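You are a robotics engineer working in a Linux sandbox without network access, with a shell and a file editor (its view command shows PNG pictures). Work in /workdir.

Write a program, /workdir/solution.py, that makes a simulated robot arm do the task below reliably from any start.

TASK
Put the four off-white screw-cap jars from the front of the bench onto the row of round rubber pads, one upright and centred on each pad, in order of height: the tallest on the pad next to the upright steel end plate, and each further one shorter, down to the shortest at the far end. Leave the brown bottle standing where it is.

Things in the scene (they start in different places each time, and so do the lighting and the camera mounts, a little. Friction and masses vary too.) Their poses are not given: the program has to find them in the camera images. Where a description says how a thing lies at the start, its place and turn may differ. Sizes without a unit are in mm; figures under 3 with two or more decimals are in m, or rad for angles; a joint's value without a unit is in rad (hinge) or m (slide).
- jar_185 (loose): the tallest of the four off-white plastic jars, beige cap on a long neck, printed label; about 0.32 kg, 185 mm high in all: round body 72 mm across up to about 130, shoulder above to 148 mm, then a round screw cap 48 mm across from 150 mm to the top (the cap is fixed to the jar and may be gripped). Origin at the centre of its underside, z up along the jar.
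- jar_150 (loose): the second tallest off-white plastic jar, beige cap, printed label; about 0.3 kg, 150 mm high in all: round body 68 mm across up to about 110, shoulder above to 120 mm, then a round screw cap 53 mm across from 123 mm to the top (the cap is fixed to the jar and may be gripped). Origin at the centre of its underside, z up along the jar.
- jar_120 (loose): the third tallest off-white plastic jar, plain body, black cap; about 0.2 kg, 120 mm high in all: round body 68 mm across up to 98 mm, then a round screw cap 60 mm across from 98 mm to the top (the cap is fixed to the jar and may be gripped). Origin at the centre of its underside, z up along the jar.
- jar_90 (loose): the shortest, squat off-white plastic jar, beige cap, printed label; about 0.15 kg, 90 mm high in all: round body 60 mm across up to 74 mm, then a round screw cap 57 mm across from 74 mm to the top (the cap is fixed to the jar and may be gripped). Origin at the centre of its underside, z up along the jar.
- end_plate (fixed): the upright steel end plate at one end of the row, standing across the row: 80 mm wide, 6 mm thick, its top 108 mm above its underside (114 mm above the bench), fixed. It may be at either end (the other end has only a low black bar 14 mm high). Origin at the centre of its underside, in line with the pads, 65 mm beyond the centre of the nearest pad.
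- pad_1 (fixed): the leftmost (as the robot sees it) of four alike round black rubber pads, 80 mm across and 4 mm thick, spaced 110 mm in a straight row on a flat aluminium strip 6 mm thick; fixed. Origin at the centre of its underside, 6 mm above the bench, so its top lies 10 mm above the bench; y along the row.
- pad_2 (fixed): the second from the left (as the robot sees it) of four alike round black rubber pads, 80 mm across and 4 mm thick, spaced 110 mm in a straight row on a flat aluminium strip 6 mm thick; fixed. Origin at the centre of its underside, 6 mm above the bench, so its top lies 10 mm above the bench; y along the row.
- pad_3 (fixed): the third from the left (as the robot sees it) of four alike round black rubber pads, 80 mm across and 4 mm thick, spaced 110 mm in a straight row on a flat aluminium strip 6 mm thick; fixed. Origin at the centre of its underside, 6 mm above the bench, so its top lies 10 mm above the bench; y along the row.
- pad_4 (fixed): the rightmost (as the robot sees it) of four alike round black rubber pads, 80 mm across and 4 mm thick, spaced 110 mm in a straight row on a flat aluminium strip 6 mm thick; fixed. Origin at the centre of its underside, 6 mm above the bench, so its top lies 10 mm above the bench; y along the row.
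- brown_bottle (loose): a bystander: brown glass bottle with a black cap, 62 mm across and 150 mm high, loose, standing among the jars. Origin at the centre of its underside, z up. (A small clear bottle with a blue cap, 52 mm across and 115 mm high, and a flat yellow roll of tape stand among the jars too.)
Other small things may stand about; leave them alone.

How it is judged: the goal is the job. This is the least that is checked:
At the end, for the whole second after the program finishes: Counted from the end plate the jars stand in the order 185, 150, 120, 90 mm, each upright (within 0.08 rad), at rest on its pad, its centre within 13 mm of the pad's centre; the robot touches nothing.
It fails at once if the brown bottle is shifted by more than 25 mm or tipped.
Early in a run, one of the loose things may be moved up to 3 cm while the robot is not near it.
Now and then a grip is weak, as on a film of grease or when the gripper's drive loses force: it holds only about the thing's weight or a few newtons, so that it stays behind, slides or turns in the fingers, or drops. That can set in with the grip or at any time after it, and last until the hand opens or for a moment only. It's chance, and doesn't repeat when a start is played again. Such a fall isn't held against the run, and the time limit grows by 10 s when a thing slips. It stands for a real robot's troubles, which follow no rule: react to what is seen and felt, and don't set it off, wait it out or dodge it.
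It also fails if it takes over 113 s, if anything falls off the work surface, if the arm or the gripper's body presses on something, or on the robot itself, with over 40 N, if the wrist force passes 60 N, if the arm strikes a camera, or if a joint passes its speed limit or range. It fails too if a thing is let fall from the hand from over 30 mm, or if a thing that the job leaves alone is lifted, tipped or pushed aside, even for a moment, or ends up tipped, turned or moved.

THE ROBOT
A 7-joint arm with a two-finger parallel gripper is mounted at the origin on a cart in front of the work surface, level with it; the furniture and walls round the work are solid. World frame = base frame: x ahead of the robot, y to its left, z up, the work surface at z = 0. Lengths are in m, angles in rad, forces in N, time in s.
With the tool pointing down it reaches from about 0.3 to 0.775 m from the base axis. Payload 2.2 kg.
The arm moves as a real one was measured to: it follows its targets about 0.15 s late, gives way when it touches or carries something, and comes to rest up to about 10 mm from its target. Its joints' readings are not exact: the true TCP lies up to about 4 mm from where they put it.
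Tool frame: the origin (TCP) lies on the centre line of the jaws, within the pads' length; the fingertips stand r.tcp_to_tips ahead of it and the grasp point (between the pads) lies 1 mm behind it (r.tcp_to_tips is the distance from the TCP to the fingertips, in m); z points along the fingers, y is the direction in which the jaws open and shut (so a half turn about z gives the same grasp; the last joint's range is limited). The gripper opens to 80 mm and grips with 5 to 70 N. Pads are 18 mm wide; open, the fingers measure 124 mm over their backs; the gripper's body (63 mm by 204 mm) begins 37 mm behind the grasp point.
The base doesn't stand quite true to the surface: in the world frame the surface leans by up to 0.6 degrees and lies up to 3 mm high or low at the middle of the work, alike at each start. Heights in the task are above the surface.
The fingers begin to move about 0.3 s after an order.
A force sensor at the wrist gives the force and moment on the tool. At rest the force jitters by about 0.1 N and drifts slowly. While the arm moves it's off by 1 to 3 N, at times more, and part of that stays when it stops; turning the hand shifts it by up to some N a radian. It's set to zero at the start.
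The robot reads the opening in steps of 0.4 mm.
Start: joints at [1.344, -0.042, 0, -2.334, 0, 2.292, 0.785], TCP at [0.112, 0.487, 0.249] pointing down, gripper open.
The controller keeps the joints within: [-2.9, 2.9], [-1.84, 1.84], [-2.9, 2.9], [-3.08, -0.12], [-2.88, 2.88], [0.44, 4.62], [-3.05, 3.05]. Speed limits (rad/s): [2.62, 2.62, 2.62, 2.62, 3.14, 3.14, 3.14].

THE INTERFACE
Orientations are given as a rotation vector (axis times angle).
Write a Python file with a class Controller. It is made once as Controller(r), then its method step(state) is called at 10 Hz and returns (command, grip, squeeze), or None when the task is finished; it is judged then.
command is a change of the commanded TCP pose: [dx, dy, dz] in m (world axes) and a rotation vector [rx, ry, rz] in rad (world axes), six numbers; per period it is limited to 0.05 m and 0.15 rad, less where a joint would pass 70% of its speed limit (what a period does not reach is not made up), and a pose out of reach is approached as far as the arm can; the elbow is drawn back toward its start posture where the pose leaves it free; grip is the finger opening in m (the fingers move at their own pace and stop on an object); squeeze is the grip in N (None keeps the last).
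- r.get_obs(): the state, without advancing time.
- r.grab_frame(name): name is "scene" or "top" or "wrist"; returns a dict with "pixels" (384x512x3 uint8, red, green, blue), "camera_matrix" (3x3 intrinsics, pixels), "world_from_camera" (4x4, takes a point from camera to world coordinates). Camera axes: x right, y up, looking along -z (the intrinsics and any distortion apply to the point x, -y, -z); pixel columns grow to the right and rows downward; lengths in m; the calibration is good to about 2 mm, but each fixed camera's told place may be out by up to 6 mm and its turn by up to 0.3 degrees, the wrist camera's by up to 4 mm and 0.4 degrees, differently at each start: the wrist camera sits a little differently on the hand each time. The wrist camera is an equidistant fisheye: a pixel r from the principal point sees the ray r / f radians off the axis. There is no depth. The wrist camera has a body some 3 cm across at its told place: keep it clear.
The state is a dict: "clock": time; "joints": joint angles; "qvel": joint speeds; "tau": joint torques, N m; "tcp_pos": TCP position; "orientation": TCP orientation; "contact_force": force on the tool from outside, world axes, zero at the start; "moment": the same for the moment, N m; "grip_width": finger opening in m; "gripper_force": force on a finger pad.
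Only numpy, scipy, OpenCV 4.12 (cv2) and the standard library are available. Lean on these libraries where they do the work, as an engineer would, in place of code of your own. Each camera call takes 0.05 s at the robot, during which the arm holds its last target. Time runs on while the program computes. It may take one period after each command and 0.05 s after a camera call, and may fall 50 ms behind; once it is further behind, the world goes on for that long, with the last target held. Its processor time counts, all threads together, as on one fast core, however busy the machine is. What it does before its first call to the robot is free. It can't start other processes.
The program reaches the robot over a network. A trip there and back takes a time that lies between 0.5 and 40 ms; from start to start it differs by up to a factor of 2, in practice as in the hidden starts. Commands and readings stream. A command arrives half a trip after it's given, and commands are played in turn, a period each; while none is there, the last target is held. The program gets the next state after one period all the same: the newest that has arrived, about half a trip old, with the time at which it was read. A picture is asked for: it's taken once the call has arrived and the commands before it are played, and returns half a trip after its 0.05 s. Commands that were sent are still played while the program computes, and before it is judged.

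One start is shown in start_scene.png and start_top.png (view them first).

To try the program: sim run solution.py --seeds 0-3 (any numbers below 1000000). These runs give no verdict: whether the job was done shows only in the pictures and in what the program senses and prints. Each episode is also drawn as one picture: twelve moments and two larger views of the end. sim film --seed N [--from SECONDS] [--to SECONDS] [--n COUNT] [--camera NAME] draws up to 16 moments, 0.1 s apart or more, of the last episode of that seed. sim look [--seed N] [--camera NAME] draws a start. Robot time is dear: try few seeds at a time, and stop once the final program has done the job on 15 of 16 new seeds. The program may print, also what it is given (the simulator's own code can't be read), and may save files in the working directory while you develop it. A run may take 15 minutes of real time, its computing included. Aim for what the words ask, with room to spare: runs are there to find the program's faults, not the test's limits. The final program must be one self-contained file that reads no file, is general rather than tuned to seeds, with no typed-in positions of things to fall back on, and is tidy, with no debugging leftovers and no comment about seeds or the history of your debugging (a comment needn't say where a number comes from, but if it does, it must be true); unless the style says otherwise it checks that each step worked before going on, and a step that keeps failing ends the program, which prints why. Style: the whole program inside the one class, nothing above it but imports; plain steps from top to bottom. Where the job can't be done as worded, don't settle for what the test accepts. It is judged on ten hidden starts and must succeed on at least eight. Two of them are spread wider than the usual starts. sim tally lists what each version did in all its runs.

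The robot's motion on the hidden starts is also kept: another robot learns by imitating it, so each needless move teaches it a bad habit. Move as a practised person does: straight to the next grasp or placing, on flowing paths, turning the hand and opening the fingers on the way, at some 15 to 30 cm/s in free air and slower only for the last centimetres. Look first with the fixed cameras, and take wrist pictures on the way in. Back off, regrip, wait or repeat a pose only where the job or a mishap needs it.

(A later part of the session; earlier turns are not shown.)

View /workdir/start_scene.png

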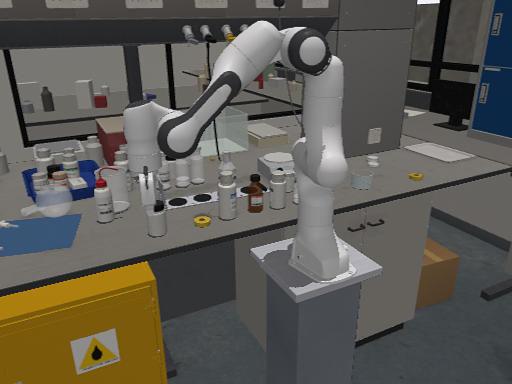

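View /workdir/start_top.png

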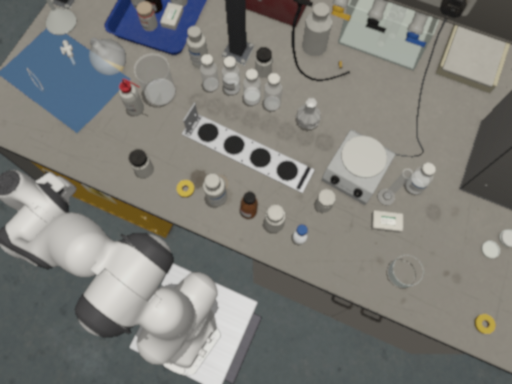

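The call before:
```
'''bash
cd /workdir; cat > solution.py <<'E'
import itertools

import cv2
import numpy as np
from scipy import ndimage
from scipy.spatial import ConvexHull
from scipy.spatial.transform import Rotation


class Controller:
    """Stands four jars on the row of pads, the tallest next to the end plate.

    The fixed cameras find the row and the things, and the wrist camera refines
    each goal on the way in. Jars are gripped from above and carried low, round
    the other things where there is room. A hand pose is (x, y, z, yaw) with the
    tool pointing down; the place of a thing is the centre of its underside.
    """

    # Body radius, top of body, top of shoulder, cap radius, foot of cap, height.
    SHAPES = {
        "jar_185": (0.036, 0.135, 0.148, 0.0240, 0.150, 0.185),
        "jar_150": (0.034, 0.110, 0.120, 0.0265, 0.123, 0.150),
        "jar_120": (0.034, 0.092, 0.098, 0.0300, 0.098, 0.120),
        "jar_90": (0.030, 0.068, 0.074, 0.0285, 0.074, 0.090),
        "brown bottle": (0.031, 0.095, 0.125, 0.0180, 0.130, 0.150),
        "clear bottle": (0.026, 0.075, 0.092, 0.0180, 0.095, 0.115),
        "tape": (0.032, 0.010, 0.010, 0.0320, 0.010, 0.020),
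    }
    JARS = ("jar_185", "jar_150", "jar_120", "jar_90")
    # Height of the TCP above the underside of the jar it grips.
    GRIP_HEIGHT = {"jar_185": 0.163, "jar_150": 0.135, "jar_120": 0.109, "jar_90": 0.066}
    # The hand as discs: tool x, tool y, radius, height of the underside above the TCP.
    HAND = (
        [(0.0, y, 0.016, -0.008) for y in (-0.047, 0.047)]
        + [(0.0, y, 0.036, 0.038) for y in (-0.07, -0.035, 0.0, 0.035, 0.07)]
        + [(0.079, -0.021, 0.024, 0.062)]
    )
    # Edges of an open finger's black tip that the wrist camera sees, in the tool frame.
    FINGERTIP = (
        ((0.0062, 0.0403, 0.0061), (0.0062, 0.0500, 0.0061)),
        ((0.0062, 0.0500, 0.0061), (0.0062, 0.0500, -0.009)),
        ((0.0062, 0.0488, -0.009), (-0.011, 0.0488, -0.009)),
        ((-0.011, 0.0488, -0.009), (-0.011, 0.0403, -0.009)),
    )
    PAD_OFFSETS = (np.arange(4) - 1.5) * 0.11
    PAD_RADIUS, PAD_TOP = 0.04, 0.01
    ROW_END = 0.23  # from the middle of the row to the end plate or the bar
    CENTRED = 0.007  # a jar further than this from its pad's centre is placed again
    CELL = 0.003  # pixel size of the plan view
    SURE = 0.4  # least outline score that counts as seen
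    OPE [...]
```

View /workdir/r.png

```text
0 0.3 0.5 90 [0.62 0.62 0.68 0.76 0.67 0.63 0.9 ] 185 h45 y1.3>1.3 c41/50 | 150 h51 y2.0>2.0 c140/24 | 90 h120 y2.6>2.6 c26/25 | 120 h45 y1.3>1.3 c22/21
1 0.3 0.4 83 [0.72 0.61 0.69 0.62 0.67 0.71 0.89] 90 h175 y2.6>1.3 c39/31 | 150 h44 y0.8>0.8 c48/35 | 185 h45 y0.8>0.8 c41/35 | 120 h45 y1.1>1.1 c48/21
2 0.3 0.5 92 [0.51 0.65 0.64 0.77 0.55 0.74 0.87] 185 h45 y1.3>1.3 c37/50 | 150 h44 y2.5>2.0 c25/24 | 120 h45 y2.5>1.9 c31/21 | 90 h45 y1.7>2.0 c37/24
3 0.3 0.4 82 [0.59 0.7  0.73 0.73 0.69 0.66 0.89] 120 h45 y1.3>1.3 c111/82 | 185 h45 y1.3>1.3 c30/50 | 90 h70 y2.5>1.8 c23/36 | 150 h44 y1.8>1.8 c57/34
4 0.3 0.5 97 [0.61 0.69 0.82 0.69 0.73 0.72 0.86] 185 h45 y1.3>1.3 c95/50 | 120 h45 y0.5>0.5 c33/97 | 150 h45 y0.9>0.9 c106/24 | 90 h121 y1.1>1.1 c58/34
5 0.3 0.5 87 [0.74 0.68 0.76 0.69 0.63 0.71 0.93] 90 h45 y2.0>2.0 c38/32 | 120 h45 y2.0>2.0 c75/49 | 185 h45 y1.4>1.4 c29/50 | 150 h116 y1.4>1.4 c81/37
6 0.3 0.5 95 [0.55 0.63 0.69 0.71 0.6  0.6  0.9 ] 185 h45 y1.3>1.3 c39/50 | 90 h45 y1.4>1.4 c25/46 | 150 h125 y2.1>2.1 c146/24 | 120 h45 y1.7>1.7 c24/21
7 0.3 0.5 88 [0.58 0.67 0.73 0.71 0.66 0.69 0.91] 185 h45 y1.3>1.3 c39/50 | 90 h45 y1.3>1.3 c46/47 | 150 h44 y2.0>2.0 c44/24 | 120 h48 y0.9>1.0 c22/21
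8 0.3 0.5 95 [0.64 0.56 0.72 0.69 0.67 0.69 0.92] 185 h45 y1.3>1.3 c74/50 | 120 h138 y1.3>1.3 c32/78 | 150 h46 y2.4>2.2 c81/24 | 90 h50 y2.1>2.1 c81/23
9 0.3 0.4 75 [0.66 0.65 0.72 0.66 0.71 0.64 0.85] 90 h45 y1.2>1.2 c36/47 | 185 h45 y1.2>1.2 c100/50 | 120 h78 y2.5>2.4 c59/36 | 150 h44 y2.1>2.1 c41/24
10 0.2 0.4 83 [0.69 0.67 0.67 0.72 0.66 0.66 0.93] 185 h45 y1.3>1.3 c39/50 | 90 h47 y2.9>2.9 c39/47 | 120 h45 y2.3>2.3 c35/34 | 150 h51 y2.0>2.0 c111/24
11 0.3 0.6 123 [0.6  0.61 0.76 0.73 0.55 0.69 0.86] 90 h140 y2.1>3.8 c28/38 | 120 h45 y2.3>2.3 c20/30 | 150 h44 y1.8>1.8 c22/53 | 185 h139 y2.2>2.2 c65/35
12 0.2 0.4 80 [0.64 0.62 0.73 0.71 0.7  0.66 0.92] 90 h45 y-1.1>-0.6 c33/34 | 120 h124 y-0.8>-0.8 c78/33 | 150 h139 y2.8>2.3 c58/31 | 185 h139 y2.3>2.3 c134/35
13 0.2 0.4 82 [0.66 0.65 0.72 0.68 0.66 0.69 0.9 ] 150 h45 y1.3>1.3 c50/39 | 90 h120 y2.6>2.6 c23/40 | 185 h45 y2.4>2.4 c35/35 | 120 h83 y2.0>2.0 c80/27
14 0.2 0.4 86 [0.55 0.7  0.62 0.75 0.65 0.6  0.92] 120 h45 y1.7>1.6 c20/34 | 185 h45 y1.6>1.6 c39/50 | 150 h44 y2.2>2.2 c57/24 | 90 h50 y2.4>2.2 c83/21
15 0.2 0.4 87 [0.65 0.75 0.71 0.7  0.64 0.67 0.85] 120 h45 y1.3>1.3 c94/32 | 185 h45 y1.3>1.3 c39/50 | 150 h44 y1.5>2.0 c39/24 | 90 h140 y1.0>2.0 c12/23
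16 0.3 0.4 89 [0.65 0.59 0.71 0.67 0.68 0.68 0.9 ] 185 h45 y1.6>1.6 c74/50 | 90 h70 y0.3>0.3 c83/35 | 150 h44 y-1.1>-1.1 c32/24 | 120 h45 y-1.1>-1.2 c42/30
17 0.3 0.4 92 [0.55 0.61 0.66 0.7  0.62 0.64 0.88] 120 h45 y1.3>1.3 c37/65 | 185 h45 y1.3>1.3 c47/50 | 150 h98 y1.0>1.0 c81/26 | 90 h46 y2.7>1.8 c39/34
18 0.3 0.4 82 [0.52 0.66 0.73 0.74 0.68 0.64 0.91] 185 h45 y1.3>1.3 c39/50 | 90 h45 y1.3>1.3 c44/47 | 120 h81 y-0.7>-0.8 c36/32 | 150 h45 y-1.1>-1.1 c37/24
19 0.3 0.4 79 [0.67 0.68 0.73 0.66 0.66 0.66 0.92] 90 h45 y0.8>1.3 c32/47 | 185 h45 y1.3>1.3 c42/50 | 120 h45 y1.3>1.3 c32/56 | 150 h45 y1.3>2.0 c30/24
20 0.3 0.4 87 [0.66 0.57 0.63 0.58 0.68 0.68 0.88] 90 h45 y1.0>0.2 c33/29 | 185 h45 y-0.3>-0.3 c74/50 | 150 h44 y-1.1>-1.1 c23/25 | 120 h124 y2.3>2.0 c73/22
21 0.3 0.4 82 [0.59 0.7  0.64 0.74 0.61 0.68 0.91] 185 h45 y1.3>1.3 c63/50 | 150 h46 y1.2>2.0 c72/24 | 90 h71 y1.9>2.2 c35/34 | 120 h140 y0.8>1.0 c59/21
22 0.2 0.4 94 [0.69 0.74 0.72 0.66 0.68 0.7  0.92] 90 h45 y0.2>0.2 c33/47 | 120 h45 y0.7>0.7 c76/34 | 185 h139 y-0.4>-0.4 c40/50 | 150 h116 y-1.0>-1.0 c106/24
23 0.3 0.4 108 [0.62 0.72 0.67 0.74 0.63 0.71 0.92] 185 h45 y1.8>1.8 c74/45 | 90 h45 y1.1>0.9 c12/38 | 150 h96 y0.7>2.0 c127/24 | 120 h140 y2.5>1.9 c31/21
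24 0.2 0.4 83 [0.63 0.64 0.8  0.67 0.63 0.62 0.86] 90 h45 y-0.7>-0.7 c23/47 | 185 h45 y-0.9>-0.9 c52/50 | 120 h48 y-1.0>-1.0 c98/45 | 150 h44 y-1.0>-1.0 c47/24
25 0.2 0.4 90 [0.62 0.47 0.66 0.72 0.64 0.61 0.84] 120 h54 y1.3>0.8 c31/36 | 150 h44 y0.8>0.8 c43/37 | 185 h45 y1.1>1.1 c70/50 | 90 h175 y-2.2>-1.1 c12/25
26 0.2 0.4 89 [0.7  0.53 0.78 0.68 0.65 0.66 0.87] 185 h45 y1.3>1.3 c86/50 | 150 h44 y2.1>2.1 c51/24 | 90 h45 y3.1>2.4 c36/47 | 120 h124 y2.0>2.0 c122/21
27 0.2 0.3 82 [0.58 0.59 0.62 0.63 0.63 0.67 0.9 ] 150 h44 y1.3>1.3 c45/121 | 185 h45 y1.3>1.3 c40/50 | 90 h50 y2.6>2.5 c69/47 | 120 h45 y1.1>1.1 c24/31
28 0.2 0.4 83 [0.71 0.59 0.65 0.63 0.66 0.66 0.88] 90 h45 y1.7>1.7 c36/47 | 120 h45 y1.7>1.7 c53/56 | 185 h45 y1.7>1.7 c45/50 | 150 h52 y2.5>1.9 c80/27
29 0.2 0.4 90 [0.66 0.7  0.72 0.73 0.7  0.68 0.87] 90 h45 y1.3>1.3 c50/47 | 120 h45 y1.3>1.3 c78/56 | 185 h45 y1.3>1.3 c45/50 | 150 h46 y2.0>2.0 c27/25
30 0.3 0.4 88 [0.71 0.57 0.57 0.74 0.66 0.7  0.81] 90 h70 y1.8>1.8 c32/47 | 185 h45 y1.8>1.8 c84/50 | 150 h174 y1.8>1.8 c57/34 | 120 h45 y1.8>1.8 c90/36
31 0.3 0.4 83 [0.59 0.61 0.64 0.67 0.61 0.66 0.88] 90 h45 y1.3>1.3 c57/46 | 120 h45 y1.3>1.3 c52/56 | 185 h139 y1.3>1.3 c49/50 | 150 h139 y2.6>2.0 c46/26
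32 0.2 0.4 89 [0.6  0.64 0.76 0.71 0.62 0.65 0.92] 90 h139 y1.3>1.3 c137/47 | 120 h45 y2.3>2.3 c22/36 | 150 h175 y2.6>2.3 c37/21 | 185 h45 y2.3>2.3 c39/35
33 0.2 0.4 91 [0.55 0.67 0.66 0.69 0.7  0.6  0.93] 150 h44 y1.2>1.2 c35/62 | 120 h45 y1.2>1.2 c31/21 | 185 h45 y1.2>1.2 c43/50 | 90 h96 y0.5>-1.4 c49/36
34 0.3 0.4 85 [0.72 0.62 0.7  0.69 0.62 0.68 0.91] 90 h45 y1.4>1.4 c12/47 | 185 h45 y1.0>1.0 c110/50 | 150 h92 y1.1>1.1 c106/27 | 120 h45 y1.2>1.2 c24/32
35 0.3 0.5 91 [0.71 0.67 0.63 0.75 0.66 0.68 0.89] 150 h44 y1.0>1.0 c106/81 | 90 h121 y0.3>1.0 c29/42 | 120 h45 y1.1>1.1 c47/21 | 185 h69 y1.1>1.1 c31/45
36 0.3 0.5 89 [0.56 0.64 0.74 0.62 0.6  0.67 0.9 ] 90 h45 y1.8>1.8 c32/47 | 185 h45 y1.8>1.8 c63/50 | 150 h45 y1.8>1.8 c51/33 | 120 h123 y1.2>1.2 c44/35
37 0.2 0.4 90 [0.53 0.71 0.65 0.66 0.7  0.63 0.92] 185 h45 y1.0>1.0 c29/50 | 90 h45 y1.0>1.0 c17/47 | 150 h45 y2.4>2.1 c114/24 | 120 h45 y2.0>2.0 c21/21
38 0.3 0.4 73 [0.68 0.7  0.68 0.62 0.63 0.68 0.84] 185 h45 y1.3>1.3 c134/50 | 90 h45 y0.3>0.3 c37/47 | 120 h45 y2.8>2.4 c31/35 | 150 h97 y2.1>2.1 c63/24
39 0.3 0.4 90 [0.7  0.73 0.67 0.66 0.68 0.69 0.94] 90 h45 y1.3>1.3 c37/47 | 120 h45 y1.8>1.8 c20/56 | 150 h45 y1.1>1.1 c28/51 | 185 h139 y-0.4>-0.7 c98/34
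```

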